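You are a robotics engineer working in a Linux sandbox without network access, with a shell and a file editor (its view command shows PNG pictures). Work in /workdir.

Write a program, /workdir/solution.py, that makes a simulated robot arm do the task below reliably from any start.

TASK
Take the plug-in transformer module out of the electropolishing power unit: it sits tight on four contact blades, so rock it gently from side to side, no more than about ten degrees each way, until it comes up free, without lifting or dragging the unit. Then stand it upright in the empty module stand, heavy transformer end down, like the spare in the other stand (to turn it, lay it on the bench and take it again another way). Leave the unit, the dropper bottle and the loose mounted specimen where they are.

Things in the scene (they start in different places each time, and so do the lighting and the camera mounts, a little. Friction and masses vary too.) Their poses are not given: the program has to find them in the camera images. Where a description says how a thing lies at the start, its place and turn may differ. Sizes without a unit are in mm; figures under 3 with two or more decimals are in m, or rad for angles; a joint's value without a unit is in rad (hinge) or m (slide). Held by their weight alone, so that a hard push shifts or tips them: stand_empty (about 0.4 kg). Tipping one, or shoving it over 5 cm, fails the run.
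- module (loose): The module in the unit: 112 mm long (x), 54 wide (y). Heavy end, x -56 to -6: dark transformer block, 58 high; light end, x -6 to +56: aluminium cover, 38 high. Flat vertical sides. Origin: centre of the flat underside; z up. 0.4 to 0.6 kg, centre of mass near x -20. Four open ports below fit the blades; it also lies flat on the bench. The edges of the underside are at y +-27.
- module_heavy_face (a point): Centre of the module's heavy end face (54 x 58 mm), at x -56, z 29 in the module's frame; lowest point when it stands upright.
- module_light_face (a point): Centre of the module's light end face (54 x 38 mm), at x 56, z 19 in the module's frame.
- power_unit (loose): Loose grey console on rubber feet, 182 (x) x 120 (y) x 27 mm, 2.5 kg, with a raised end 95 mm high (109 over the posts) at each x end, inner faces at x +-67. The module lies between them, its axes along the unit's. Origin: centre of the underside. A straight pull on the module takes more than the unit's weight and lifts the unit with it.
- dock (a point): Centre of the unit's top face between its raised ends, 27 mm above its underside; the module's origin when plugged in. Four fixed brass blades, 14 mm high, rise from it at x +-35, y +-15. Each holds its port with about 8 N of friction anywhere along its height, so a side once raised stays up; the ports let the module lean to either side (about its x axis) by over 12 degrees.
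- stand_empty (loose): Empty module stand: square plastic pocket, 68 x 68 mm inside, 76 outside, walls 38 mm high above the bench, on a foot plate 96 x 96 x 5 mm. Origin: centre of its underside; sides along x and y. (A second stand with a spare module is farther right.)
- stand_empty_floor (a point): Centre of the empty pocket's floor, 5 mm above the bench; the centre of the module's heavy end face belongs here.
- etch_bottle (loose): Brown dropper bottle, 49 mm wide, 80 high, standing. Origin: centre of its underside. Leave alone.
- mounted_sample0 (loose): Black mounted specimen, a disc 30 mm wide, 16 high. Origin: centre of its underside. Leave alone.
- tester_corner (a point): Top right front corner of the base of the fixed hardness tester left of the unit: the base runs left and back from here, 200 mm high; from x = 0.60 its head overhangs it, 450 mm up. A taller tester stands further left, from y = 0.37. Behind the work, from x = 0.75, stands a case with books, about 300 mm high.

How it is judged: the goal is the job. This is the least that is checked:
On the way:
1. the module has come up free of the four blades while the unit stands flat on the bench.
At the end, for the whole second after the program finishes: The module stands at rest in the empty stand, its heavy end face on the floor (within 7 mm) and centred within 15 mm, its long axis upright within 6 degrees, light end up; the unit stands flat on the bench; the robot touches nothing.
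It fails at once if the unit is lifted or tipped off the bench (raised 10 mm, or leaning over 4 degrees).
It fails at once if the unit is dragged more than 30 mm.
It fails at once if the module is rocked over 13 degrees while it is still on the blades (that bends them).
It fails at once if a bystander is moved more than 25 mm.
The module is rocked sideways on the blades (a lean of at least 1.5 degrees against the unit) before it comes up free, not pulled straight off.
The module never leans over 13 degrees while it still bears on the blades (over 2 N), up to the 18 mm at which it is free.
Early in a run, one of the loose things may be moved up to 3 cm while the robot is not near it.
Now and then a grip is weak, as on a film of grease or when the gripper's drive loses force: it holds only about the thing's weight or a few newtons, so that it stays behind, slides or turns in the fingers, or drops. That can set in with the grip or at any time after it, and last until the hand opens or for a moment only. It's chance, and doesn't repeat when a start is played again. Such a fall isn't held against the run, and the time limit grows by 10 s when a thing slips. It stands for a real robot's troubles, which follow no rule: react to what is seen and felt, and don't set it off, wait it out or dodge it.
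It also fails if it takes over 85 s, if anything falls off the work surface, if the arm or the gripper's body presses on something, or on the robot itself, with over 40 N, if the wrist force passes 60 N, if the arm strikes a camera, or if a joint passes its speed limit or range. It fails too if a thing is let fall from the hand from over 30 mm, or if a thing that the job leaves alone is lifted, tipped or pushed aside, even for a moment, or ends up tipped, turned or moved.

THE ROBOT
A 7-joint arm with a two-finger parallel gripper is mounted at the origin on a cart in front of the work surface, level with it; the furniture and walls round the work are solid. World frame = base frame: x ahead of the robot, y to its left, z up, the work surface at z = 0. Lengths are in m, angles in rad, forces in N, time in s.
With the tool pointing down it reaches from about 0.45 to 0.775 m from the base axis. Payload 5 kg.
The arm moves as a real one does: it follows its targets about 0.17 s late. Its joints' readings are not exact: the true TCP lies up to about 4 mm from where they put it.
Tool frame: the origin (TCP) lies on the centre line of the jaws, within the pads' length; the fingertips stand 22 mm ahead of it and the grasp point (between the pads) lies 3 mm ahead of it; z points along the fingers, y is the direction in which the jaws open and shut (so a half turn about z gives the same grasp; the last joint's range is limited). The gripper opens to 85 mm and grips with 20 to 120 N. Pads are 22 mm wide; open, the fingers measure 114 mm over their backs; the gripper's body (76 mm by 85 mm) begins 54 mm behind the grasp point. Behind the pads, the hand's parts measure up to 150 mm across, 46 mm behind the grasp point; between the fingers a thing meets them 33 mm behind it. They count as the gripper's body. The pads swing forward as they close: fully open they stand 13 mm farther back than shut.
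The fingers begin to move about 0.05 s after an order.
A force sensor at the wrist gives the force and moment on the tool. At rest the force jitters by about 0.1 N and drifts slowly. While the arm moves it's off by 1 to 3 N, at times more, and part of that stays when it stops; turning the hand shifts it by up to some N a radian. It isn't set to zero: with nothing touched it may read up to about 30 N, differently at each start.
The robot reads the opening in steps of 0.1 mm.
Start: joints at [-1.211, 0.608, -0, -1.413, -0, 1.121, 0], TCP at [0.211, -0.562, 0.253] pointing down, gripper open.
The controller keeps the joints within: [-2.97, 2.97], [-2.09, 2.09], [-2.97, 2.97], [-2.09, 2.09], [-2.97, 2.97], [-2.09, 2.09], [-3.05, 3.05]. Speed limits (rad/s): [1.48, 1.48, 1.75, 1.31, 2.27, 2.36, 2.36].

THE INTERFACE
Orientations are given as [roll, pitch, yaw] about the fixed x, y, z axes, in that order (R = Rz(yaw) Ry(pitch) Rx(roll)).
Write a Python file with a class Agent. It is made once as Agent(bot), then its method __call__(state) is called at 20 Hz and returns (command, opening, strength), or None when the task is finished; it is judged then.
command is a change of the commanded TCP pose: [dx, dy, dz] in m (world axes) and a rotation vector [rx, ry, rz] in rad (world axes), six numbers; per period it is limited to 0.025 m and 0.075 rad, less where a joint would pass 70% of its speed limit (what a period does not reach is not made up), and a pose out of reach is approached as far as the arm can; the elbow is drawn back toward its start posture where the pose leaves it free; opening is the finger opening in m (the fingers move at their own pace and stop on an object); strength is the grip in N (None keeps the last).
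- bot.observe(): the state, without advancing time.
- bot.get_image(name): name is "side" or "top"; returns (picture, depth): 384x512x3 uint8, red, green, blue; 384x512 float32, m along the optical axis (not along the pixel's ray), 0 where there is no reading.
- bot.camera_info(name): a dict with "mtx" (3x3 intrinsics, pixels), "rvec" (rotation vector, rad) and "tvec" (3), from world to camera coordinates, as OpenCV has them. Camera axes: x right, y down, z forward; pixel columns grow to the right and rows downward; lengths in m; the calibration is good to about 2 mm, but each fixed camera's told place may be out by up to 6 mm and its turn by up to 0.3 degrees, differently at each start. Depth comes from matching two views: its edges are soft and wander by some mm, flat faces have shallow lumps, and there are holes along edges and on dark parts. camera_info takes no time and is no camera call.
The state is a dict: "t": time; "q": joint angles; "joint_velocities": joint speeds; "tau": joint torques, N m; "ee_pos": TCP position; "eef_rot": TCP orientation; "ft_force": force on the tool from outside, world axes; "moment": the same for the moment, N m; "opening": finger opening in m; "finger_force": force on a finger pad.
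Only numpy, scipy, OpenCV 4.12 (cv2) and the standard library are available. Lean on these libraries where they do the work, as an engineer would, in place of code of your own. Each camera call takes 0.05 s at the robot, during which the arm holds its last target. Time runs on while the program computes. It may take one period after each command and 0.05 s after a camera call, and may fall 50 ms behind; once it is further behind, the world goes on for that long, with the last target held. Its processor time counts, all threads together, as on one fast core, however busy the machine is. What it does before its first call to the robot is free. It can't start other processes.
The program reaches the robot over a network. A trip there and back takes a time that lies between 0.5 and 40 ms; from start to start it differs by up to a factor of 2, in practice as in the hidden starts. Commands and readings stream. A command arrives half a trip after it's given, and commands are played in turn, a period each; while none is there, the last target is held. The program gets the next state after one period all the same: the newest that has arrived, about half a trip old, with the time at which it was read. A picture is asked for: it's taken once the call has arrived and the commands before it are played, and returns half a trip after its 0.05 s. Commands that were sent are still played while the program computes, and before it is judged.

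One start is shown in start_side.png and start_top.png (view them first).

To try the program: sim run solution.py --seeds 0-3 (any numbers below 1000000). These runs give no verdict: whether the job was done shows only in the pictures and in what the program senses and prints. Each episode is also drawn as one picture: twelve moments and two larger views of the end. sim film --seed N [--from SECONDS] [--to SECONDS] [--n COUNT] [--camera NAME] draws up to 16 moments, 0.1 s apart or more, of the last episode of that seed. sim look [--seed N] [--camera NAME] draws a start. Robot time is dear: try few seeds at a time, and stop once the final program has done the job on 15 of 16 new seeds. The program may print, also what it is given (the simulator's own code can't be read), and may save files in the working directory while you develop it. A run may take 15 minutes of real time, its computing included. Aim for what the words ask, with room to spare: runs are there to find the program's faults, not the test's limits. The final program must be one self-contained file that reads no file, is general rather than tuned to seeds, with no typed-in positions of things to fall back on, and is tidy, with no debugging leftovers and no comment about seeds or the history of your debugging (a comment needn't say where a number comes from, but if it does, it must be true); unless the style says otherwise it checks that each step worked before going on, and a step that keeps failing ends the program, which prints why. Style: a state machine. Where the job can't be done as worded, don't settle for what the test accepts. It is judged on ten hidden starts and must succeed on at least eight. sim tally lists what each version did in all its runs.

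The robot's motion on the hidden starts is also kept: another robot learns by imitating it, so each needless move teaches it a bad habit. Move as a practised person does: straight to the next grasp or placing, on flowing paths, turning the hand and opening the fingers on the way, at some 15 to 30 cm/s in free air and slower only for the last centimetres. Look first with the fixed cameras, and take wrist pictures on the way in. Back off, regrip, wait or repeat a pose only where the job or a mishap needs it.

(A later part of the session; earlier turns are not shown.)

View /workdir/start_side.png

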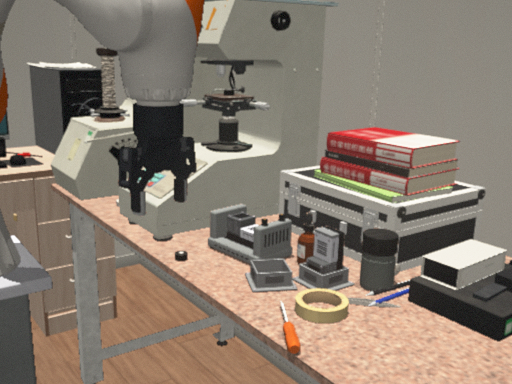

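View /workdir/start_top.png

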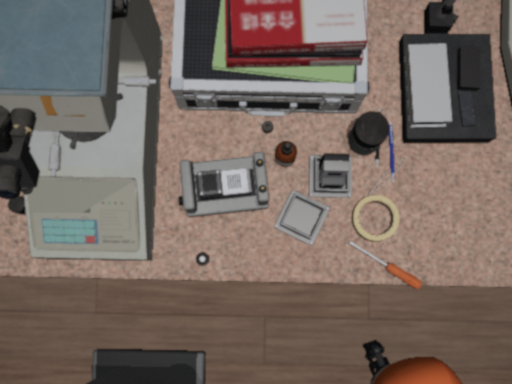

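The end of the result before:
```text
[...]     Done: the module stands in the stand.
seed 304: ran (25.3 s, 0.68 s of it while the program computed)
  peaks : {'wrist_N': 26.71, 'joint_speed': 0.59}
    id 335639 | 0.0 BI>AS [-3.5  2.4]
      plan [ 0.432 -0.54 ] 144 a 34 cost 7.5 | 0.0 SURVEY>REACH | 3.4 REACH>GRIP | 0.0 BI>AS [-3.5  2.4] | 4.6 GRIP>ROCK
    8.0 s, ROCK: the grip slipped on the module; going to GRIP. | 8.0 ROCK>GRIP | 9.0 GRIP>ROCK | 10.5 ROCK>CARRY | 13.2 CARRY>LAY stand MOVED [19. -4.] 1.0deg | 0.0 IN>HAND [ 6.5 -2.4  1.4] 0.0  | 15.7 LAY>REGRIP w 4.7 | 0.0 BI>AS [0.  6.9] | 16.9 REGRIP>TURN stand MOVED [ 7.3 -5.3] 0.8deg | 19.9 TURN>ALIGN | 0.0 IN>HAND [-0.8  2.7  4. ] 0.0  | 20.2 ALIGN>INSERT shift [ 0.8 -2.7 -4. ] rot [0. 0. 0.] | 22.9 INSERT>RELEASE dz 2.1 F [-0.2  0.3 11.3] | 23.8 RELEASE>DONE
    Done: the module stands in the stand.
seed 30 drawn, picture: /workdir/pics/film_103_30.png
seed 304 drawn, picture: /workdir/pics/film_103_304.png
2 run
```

```bash
cd /workdir && md5sum solution.py && sim run solution.py --seeds 400-407 | sed 's/(forces smoothed.*limit)//' | grep -v 'printed:'
```

```text
d538a1235e20ecc68d9411533d264a6b  solution.py
seed 400: ran (23.91 s, 0.79 s of it while the program computed)
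  peaks : {'wrist_N': 15.48, 'joint_speed': 0.58}
    Done: the module stands in the stand.
seed 401: ran (23.5 s, 0.84 s of it while the program computed)
  peaks : {'wrist_N': 15.62, 'joint_speed': 0.59}
    14.0 s, TURN: the module slips in the fingers; going to REGRIP.
    Done: the module stands in the stand.
seed 402: ran (24.81 s, 0.82 s of it while the program computed)
  peaks : {'wrist_N': 17.07, 'joint_speed': 0.57}
    16.3 s, TURN: the module slips in the fingers; going to REGRIP.
    Done: the module stands in the stand.
seed 403: ran (24.29 s, 0.9 s of it while the program computed)
  peaks : {'wrist_N': 15.27, 'joint_speed': 0.6}
    Done: the module stands in the stand.
seed 404: ran (22.47 s, 0.53 s of it while the program computed)
  peaks : {'wrist_N': 19.86, 'joint_speed': 0.57}
    Done: the module stands in the stand.
seed 405: ran (22.85 s, 0.76 s of it while the program computed)
  peaks : {'wrist_N': 23.26, 'joint_speed': 0.59}
    17.5 s, ALIGN: the module was not square over the pocket; going to ALIGN.
    Done: the module stands in the stand.
seed 406: ran (22.42 s, 0.78 s of it while the program computed)
  peaks : {'wrist_N': 18.95, 'joint_speed': 0.59}
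    Done: the module stands in the stand.
seed 407: ran (24.67 s, 0.72 s of it while the program computed)
  peaks : {'wrist_N': 18.74, 'joint_speed': 0.61}
    Done: the module stands in the stand.
seed 400 drawn, picture: /workdir/pics/film_111_400.png
seed 401 drawn, picture: /workdir/pics/film_111_401.png
seed 402 drawn, picture: /workdir/pics/film_111_402.png
seed 403 drawn, picture: /workdir/pics/film_111_403.png
seed 404 drawn, picture: /workdir/pics/film_111_404.png
seed 405 drawn, picture: /workdir/pics/film_111_405.png
seed 406 drawn, picture: /workdir/pics/film_111_406.png
seed 407 drawn, picture: /workdir/pics/film_111_407.png
8 run
```

```bash
cd /workdir && sim run solution.py --seeds 408-415 | sed 's/(forces smoothed.*limit)//' | grep -v 'printed:'; sim tally | tail -12; python3 - <<'X'
import cv2,glob,numpy as np
for n,rg in enumerate((range(400,408),range(408,416))):
    o=[]
    for s in rg:
        f=sorted(glob.glob(f'pics/film_*_{s}.png'))
        if not f:o.append(np.zeros((400,1000,3),'u1'));continue
        im=cv2.imread(f[-1])[675:];im=np.hstack([im[60:360,130:505],im[100:400,750:1125]]);im=cv2.resize(im,(1000,400));cv2.putText(im,str(s),(10,30),0,1,(0,255,255),2);o.append(im)
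    cv2.imwrite(f'pics/end{n}.png',np.vstack([np.hstack(o[i:i+2]) for i in range(0,8,2)]))
X
```

View /workdir/pics/end0.png

View /workdir/pics/end1.png

```text
seed 408: ran (24.21 s, 0.82 s of it while the program computed)
  peaks : {'wrist_N': 25.37, 'joint_speed': 0.59}
    Done: the module stands in the stand.
seed 409: ran (24.92 s, 1.35 s of it while the program computed)
  peaks : {'wrist_N': 19.85, 'joint_speed': 0.59}
    19.5 s, ALIGN: the module was not square over the pocket; going to ALIGN.
    Done: the module stands in the stand.
seed 410: ran (27.98 s, 0.68 s of it while the program computed)
  peaks : {'wrist_N': 42.65, 'joint_speed': 0.59}
    18.8 s, ALIGN: the module was not square over the pocket; going to ALIGN.
    20.9 s, INSERT: the module met the rim; going to INSERT.
    23.0 s, INSERT: the module met the rim; going to INSERT.
    Done: the module stands in the stand.
seed 411: ran (23.99 s, 1.32 s of it while the program computed)
  peaks : {'wrist_N': 22.87, 'joint_speed': 0.57}
    7.1 s, ROCK: the grip slipped on the module; going to GRIP.
    Done: the module stands in the stand.
seed 412: ran (21.12 s, 0.69 s of it while the program computed)
  peaks : {'wrist_N': 24.35, 'joint_speed': 0.54}
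    Done: the module stands in the stand.
seed 413: ran (23.77 s, 0.65 s of it while the program computed)
  peaks : {'wrist_N': 32.48, 'joint_speed': 0.58}
    Done: the module stands in the stand.
seed 414: ran (23.32 s, 0.73 s of it while the program computed)
  peaks : {'wrist_N': 20.93, 'joint_speed': 0.58}
    Done: the module stands in the stand.
seed 415: stopped at 11.26 s: the arm or the gripper's body pressed on something with over 40 N (arm wrist1 on vickers_tester_c4) (11.26 s, 0.82 s of it while the program computed)
  peaks : {'wrist_N': 14.19, 'joint_speed': 0.58}
seed 408 drawn, picture: /workdir/pics/film_119_408.png
seed 409 drawn, picture: /workdir/pics/film_119_409.png
seed 410 drawn, picture: /workdir/pics/film_119_410.png
seed 411 drawn, picture: /workdir/pics/film_119_411.png
seed 412 drawn, picture: /workdir/pics/film_119_412.png
seed 413 drawn, picture: /workdir/pics/film_119_413.png
seed 414 drawn, picture: /workdir/pics/film_119_414.png
seed 415 drawn, picture: /workdir/pics/film_119_415.png
8 run
version 10, dev/logged.py: 4 runs, on seeds 24-27; peak wrist force 26 N, highest fall 36 mm, largest shift of a thing to be left alone 0 mm
version 11, dev/logged.py: 3 runs, on seeds 28-30; peak wrist force 64 N, highest fall 71 mm, largest shift of a thing to be left alone 0 mm
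version 12, solution.py: 8 runs, on seeds 100-107; peak wrist force 33 N, highest fall 14 mm, largest shift of a thing to be left alone 0 mm
version 13, dev/logged.py: 4 runs, on seeds 103-105,107; peak wrist force 27 N, highest fall 0 mm, largest shift of a thing to be left alone 0 mm
version 14, dev/logged.py: 3 runs, on seeds 103,105,107; peak wrist force 16 N, highest fall 0 mm, largest shift of a thing to be left alone 0 mm
version 15, solution.py: 9 runs, on seeds 103,200-207; peak wrist force 23 N, highest fall 0 mm, largest shift of a thing to be left alone 0 mm
version 16, dev/logged.py: 3 runs, on seeds 200,204,207; peak wrist force 18 N, highest fall 0 mm, largest shift of a thing to be left alone 0 mm
version 17, dev/logged.py: 4 runs, on seeds 204,207,301,304; peak wrist force 28 N, highest fall 0 mm, largest shift of a thing to be left alone 0 mm
version 18, solution.py: 8 runs, on seeds 300-307; peak wrist force 32 N, highest fall 1 mm, largest shift of a thing to be left alone 0 mm
version 19, dev/logged.py: 2 runs, on seeds 30,301; peak wrist force 44 N, highest fall 2 mm, largest shift of a thing to be left alone 0 mm
version 20, dev/logged.py: 2 runs, on seeds 30,304; peak wrist force 27 N, highest fall 0 mm, largest shift of a thing to be left alone 1 mm
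version 21, solution.py as it stands: 16 runs, on seeds 400-415; peak wrist force 43 N, highest fall 15 mm, largest shift of a thing to be left alone 0 mm
```

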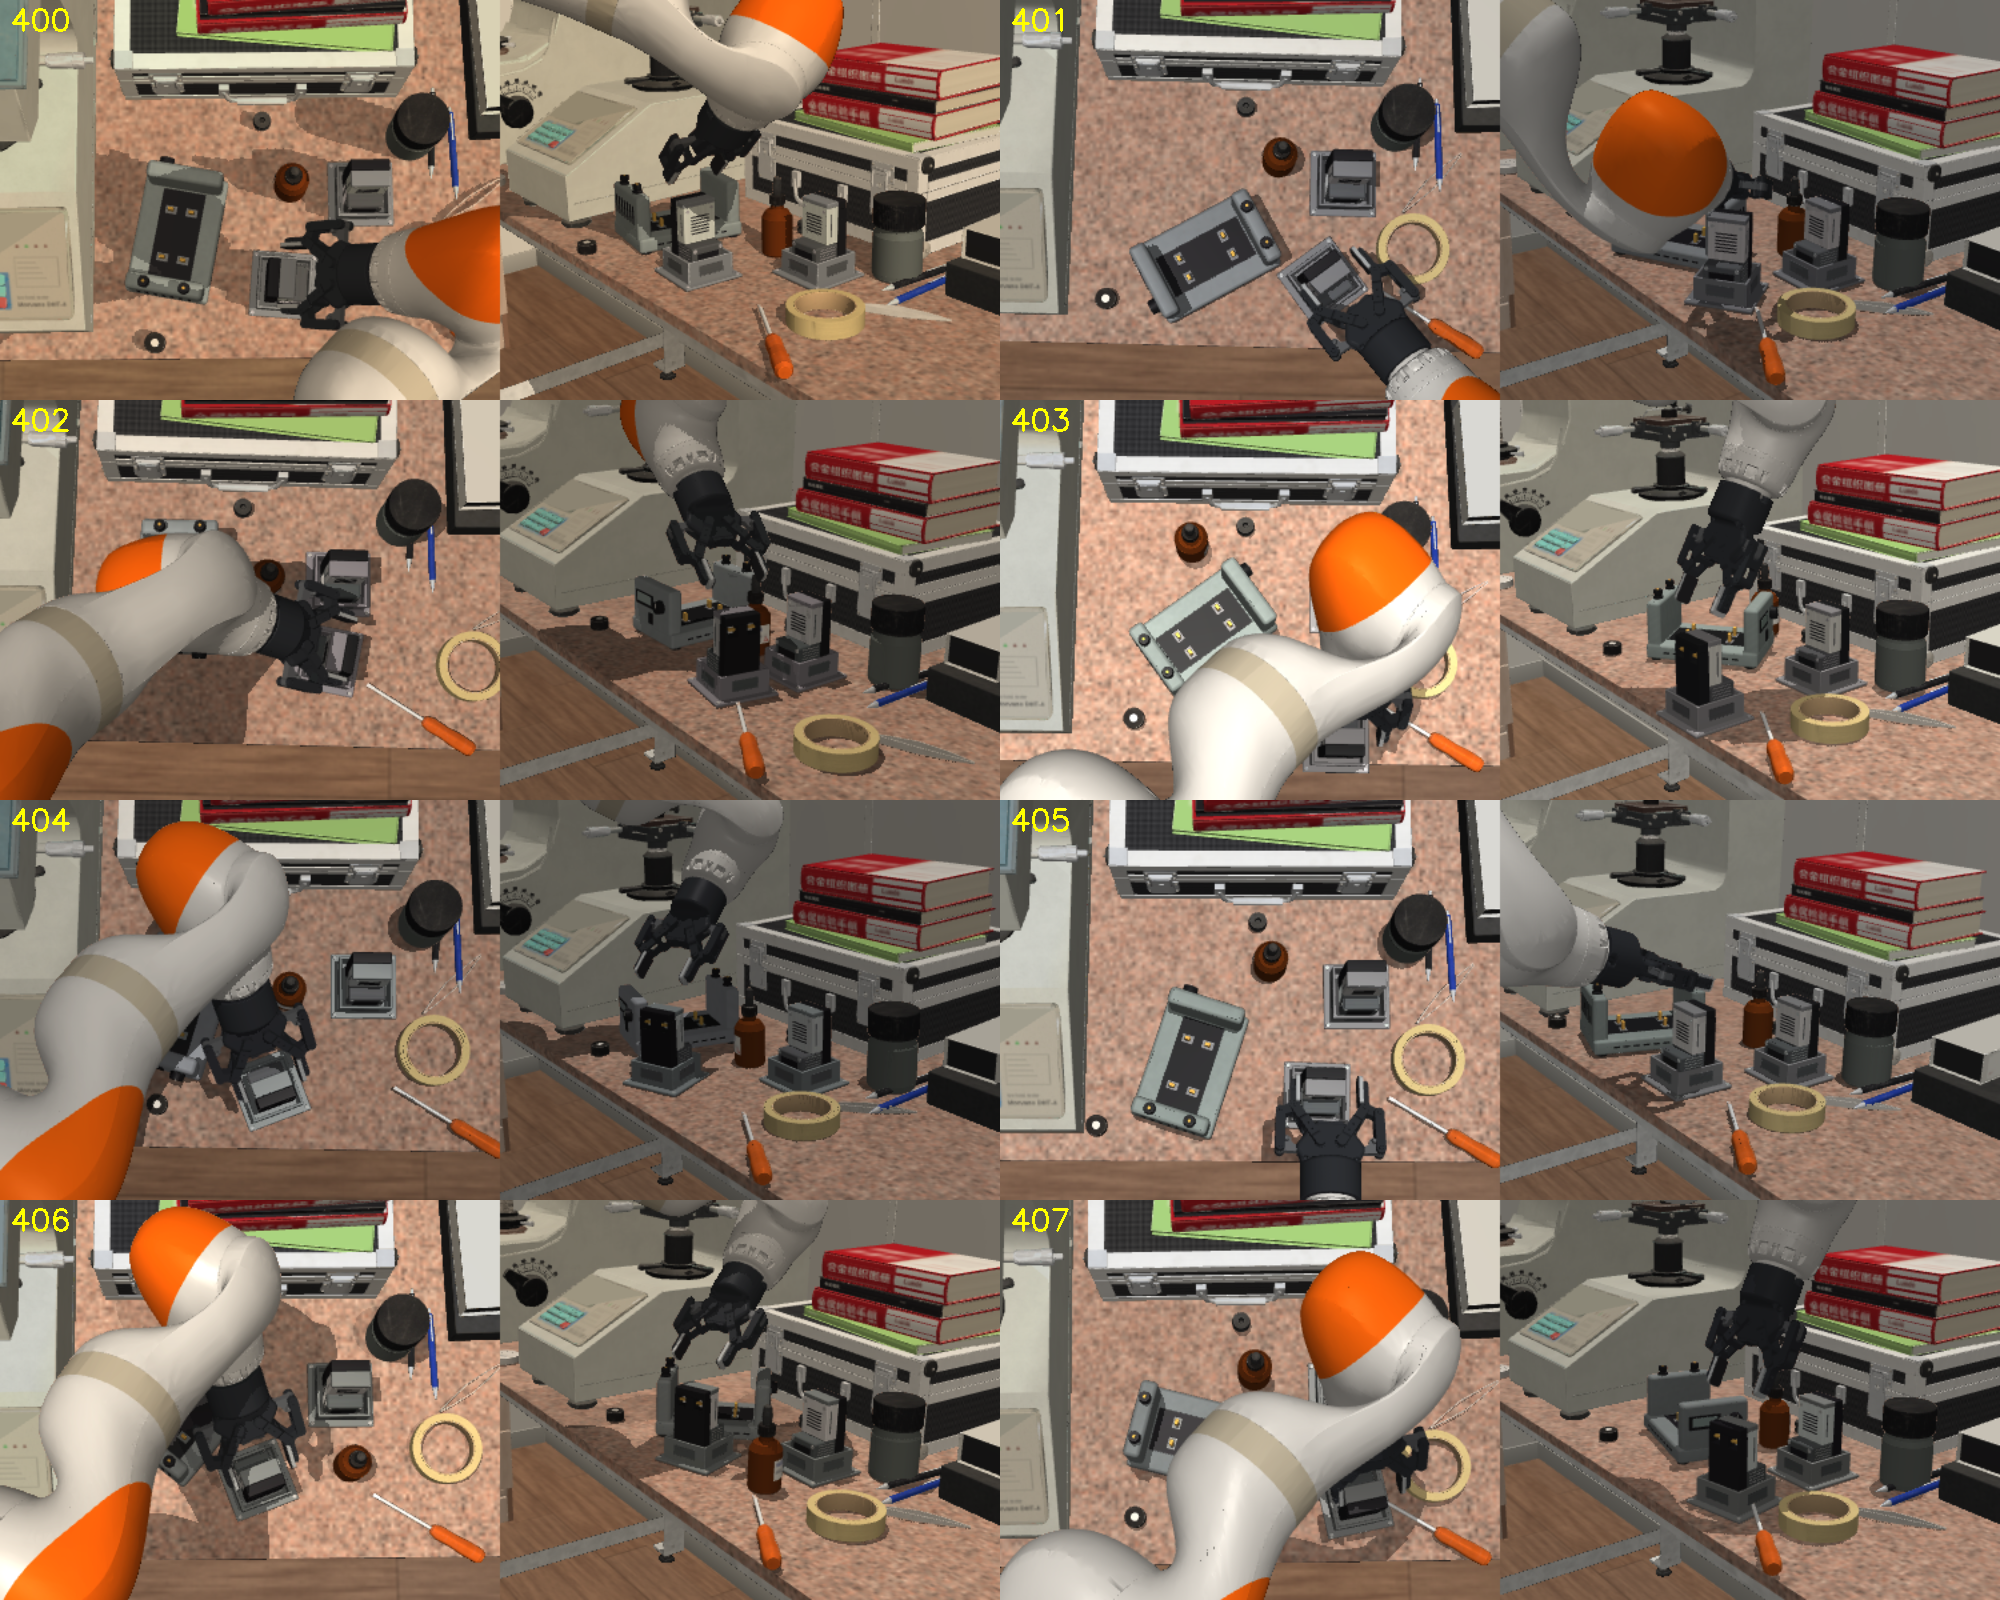

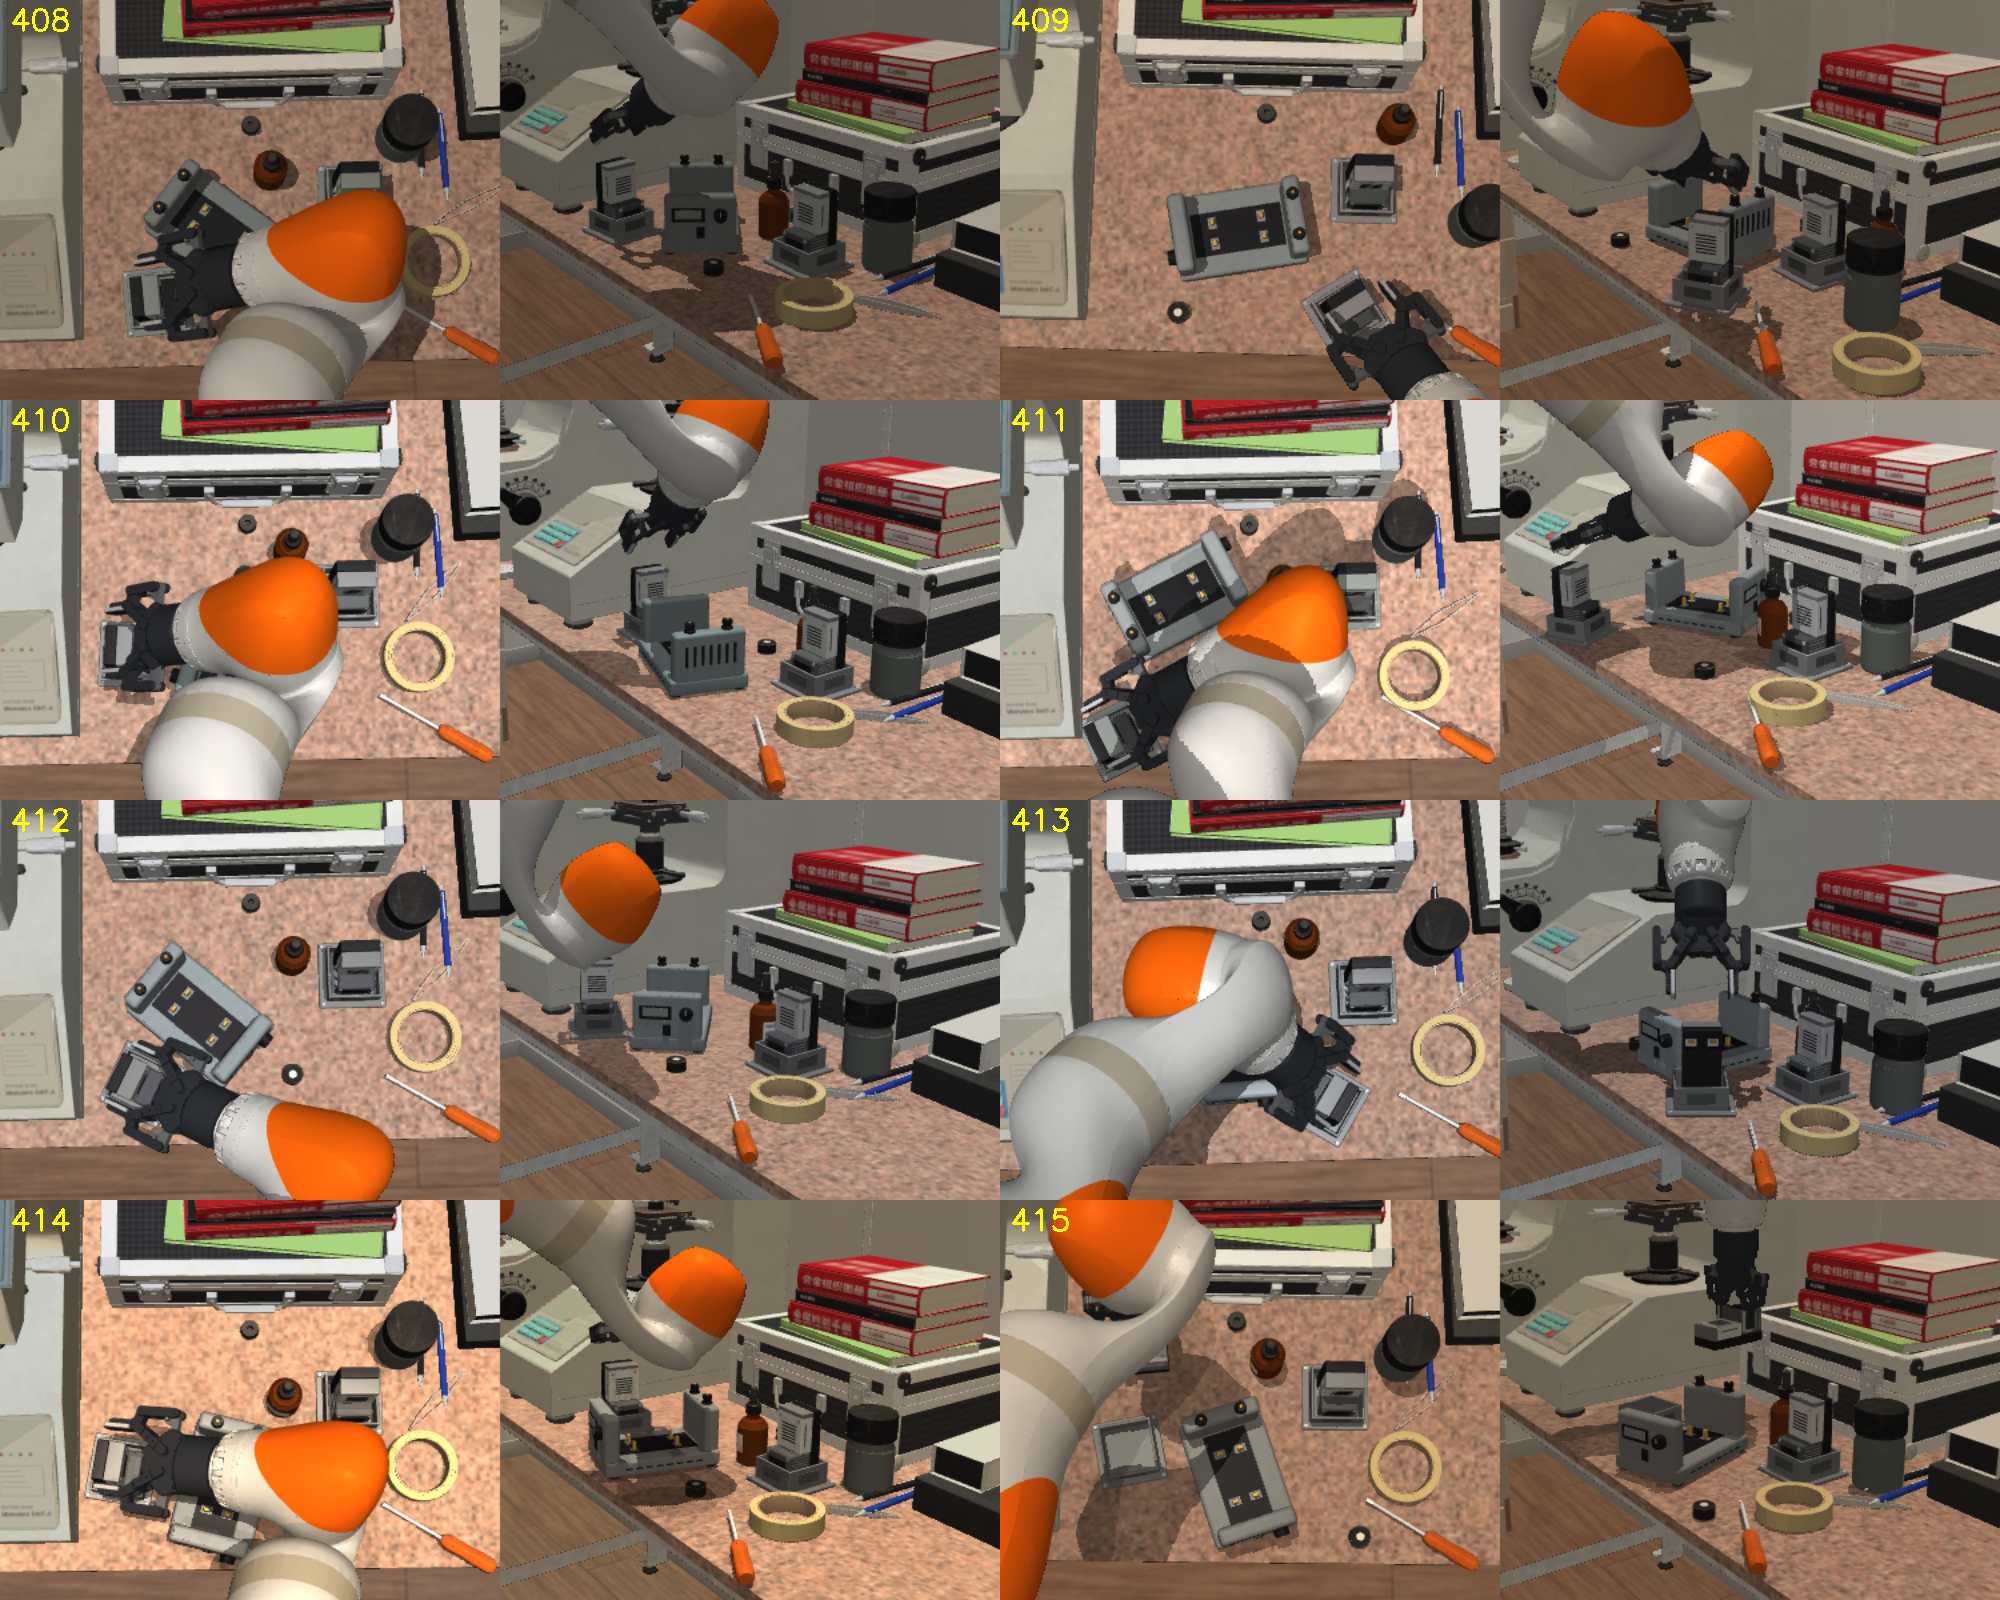

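```bash
cd /workdir && f=$(sim film --seed 415 --from 10.2 --to 11.25 --n 6 | sed 's/.*: //'); cp $f pics/a.png; md5sum solution.py; grep -niE 'seed|debug|todo|open\(["f]|pickle' solution.py; grep -n '#' solution.py | cut -c1-170; wc -l solution.py
```

View /workdir/pics/film_119_415.png

```text
d538a1235e20ecc68d9411533d264a6b  solution.py
30:# ------------------------------------------------------------------ geometry
98:        self.edges = np.concatenate(edges)  # short pieces of edge, four points each
120:# The module's boxes follow its colours: black base, block, the block's black top, cover.
136:# The module in the stand's frame, for each of the four ways it can face.
139:# The module at rest on the bench: on its underside, its top, either side and its heavy end.
143:Grasp = namedtuple("Grasp", "hand width")  # the hand in the module's frame, and the width it closes on
151:# Square on the transformer block, for carrying; slanting on the cover, for standing the module up.
160:# ------------------------------------------------------------------ the arm's kinematics
164:TCP_BACK, SENSOR_BACK, WRIST_BACK = 0.003, 0.199, 0.280  # behind the grasp point
169:POSTURE_PULL = np.array([0, 1, 1, 1, 1, 1, 0]) * 0.5  # 1/s, how the controller draws the elbow back
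170:# Spheres (x, y, z, radius) that cover the wrist and the hand, its jaws at OPEN.
252:# ------------------------------------------------------------------ vision
257:SPATIAL = np.diag([MM] * 3 + [0.018] * 3)  # unit twists: three shifts and three turns
259:PROFILE = np.arange(-18, 18.1, 0.25)  # pixels across an edge
292:    # Brightness and two colour differences; colour weighs more, as shadows change it less.
379:    contrast *= shown.sum() / facing.sum() / contrast.mean(1).sum()  # each view counts by how much it shows
414:    stiffness = (0, 0, 0.001 if from_above else 0.006)  # a slanting view tells little of the turn
461:    RISES = np.float32(HEIGHTS - HEIGHTS.clip(np.r_[0, FLOORS[1:]], CEILINGS)) ** 2  # from each height to each layer
470:        # Room under overhangs, which only the side camera can see to be free.
492:        # Things too flat for the depth picture show by their colour, which is not the bench's.
521:        # The tester, the tallest thing, counts as being its base's full height right up to its sloping front.
547:# ------------------------------------------------------------------ planning
550:GENTLE, FIRM = 20.0, 90.0  # N of grip
552:HOVER = RIM - FLOOR + 0.014  # above its seat, the module waits just clear of the rim
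554:Plan = namedtuple("Plan", "carry spot turn")  # the grasp to carry with, where to lay the module, the next grasp
573:        # Beside either end, as much room is wanted as there is straight above that end.
578:        wanted[:len(path) // 2][aside[:len(path) // 2] < 3 * MM] = -np.inf  # the way straight up is the way it came
605:        # A hand that leans back toward the base makes the elbow swing far out.
626:        slope = hands[:, 2, 2]  # a hand that is nearly level brings the wrist close to the bench
731:# ------------------------------------------------------------------ motion
889:# ------------------------------------------------------------------ the job
892:ROCK_PULL, SLACK_PULL = 14.0, 8.5  # N, with the module's weight; the unit weighs about 25 N
893:TOUCH = 3.5  # N
912:        self.unseen_slide = None  # the first grasp's direction and bias, until its error along the module is known
948:    # -- sensing
1078:        proof = 0.05 if self.tries["INSERT"] else 0.16  # having met the rim makes a slip more likely
1092:    # -- states
1109:        # A plan has room to spare, so that the pilot can still carry it out when things are found a little off.
1238:        doubt = max(sag, planned[2] - goal[2], 0) + 0.005 * slipped  # how much sooner the module may touch
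1266:                # The jaws centred the module, so an offset across it is the camera's; one along it also
1267:                # holds the slide that the camera's error gave the first grasp.
1344:        creep = CREEP * (1.2 + 2 * np.sin(seat[4]) ** 2)  # a slanting hand gives more
1357:        contact = np.cross(UP, moment)  # from the face's centre toward where the rim bears on it
1435 solution.py
```

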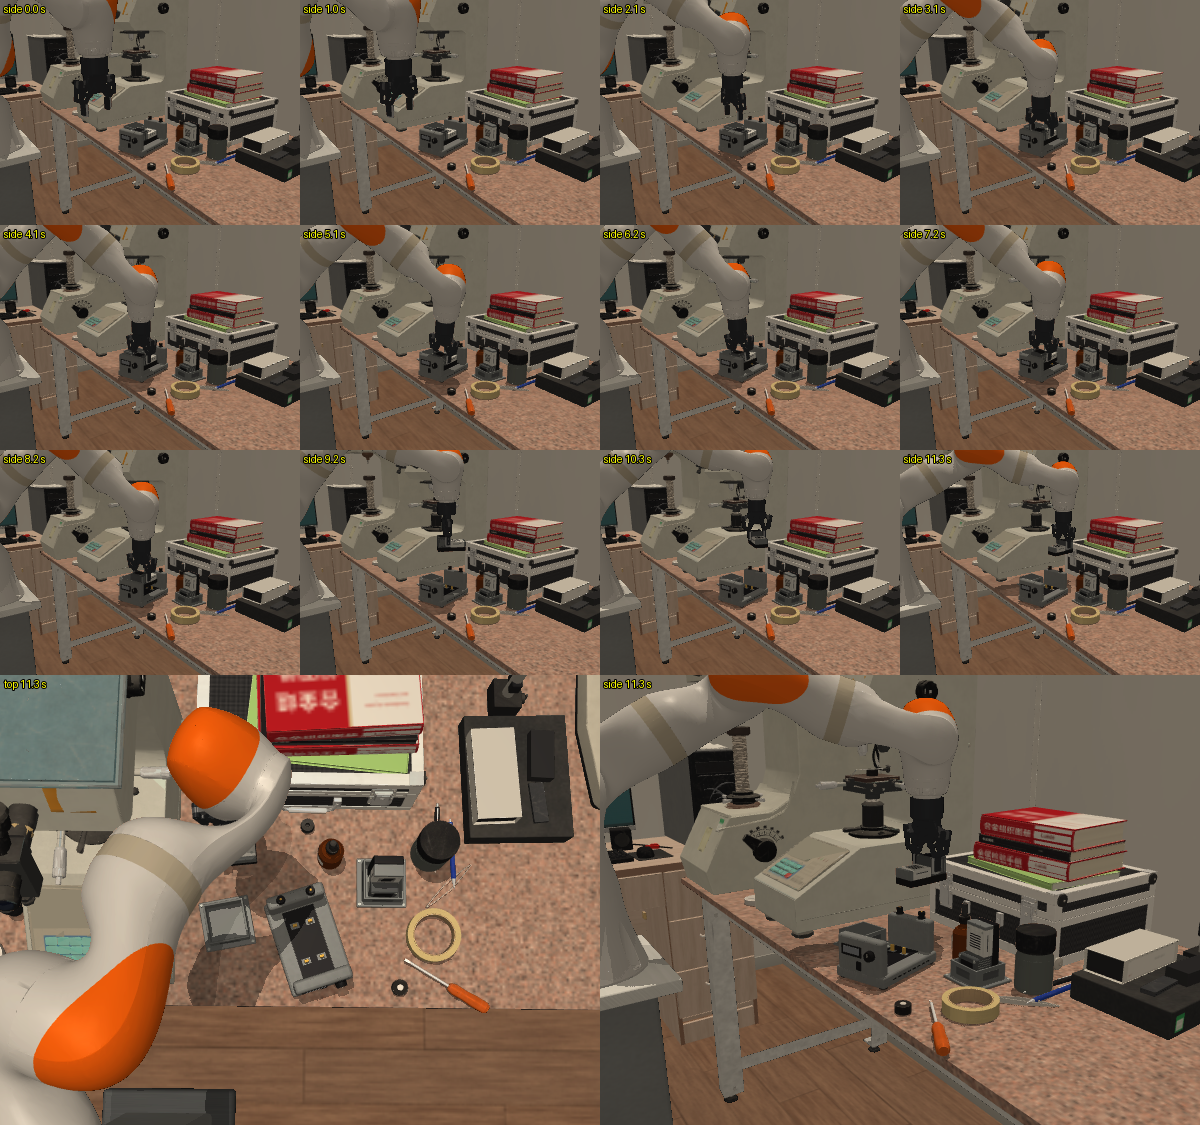

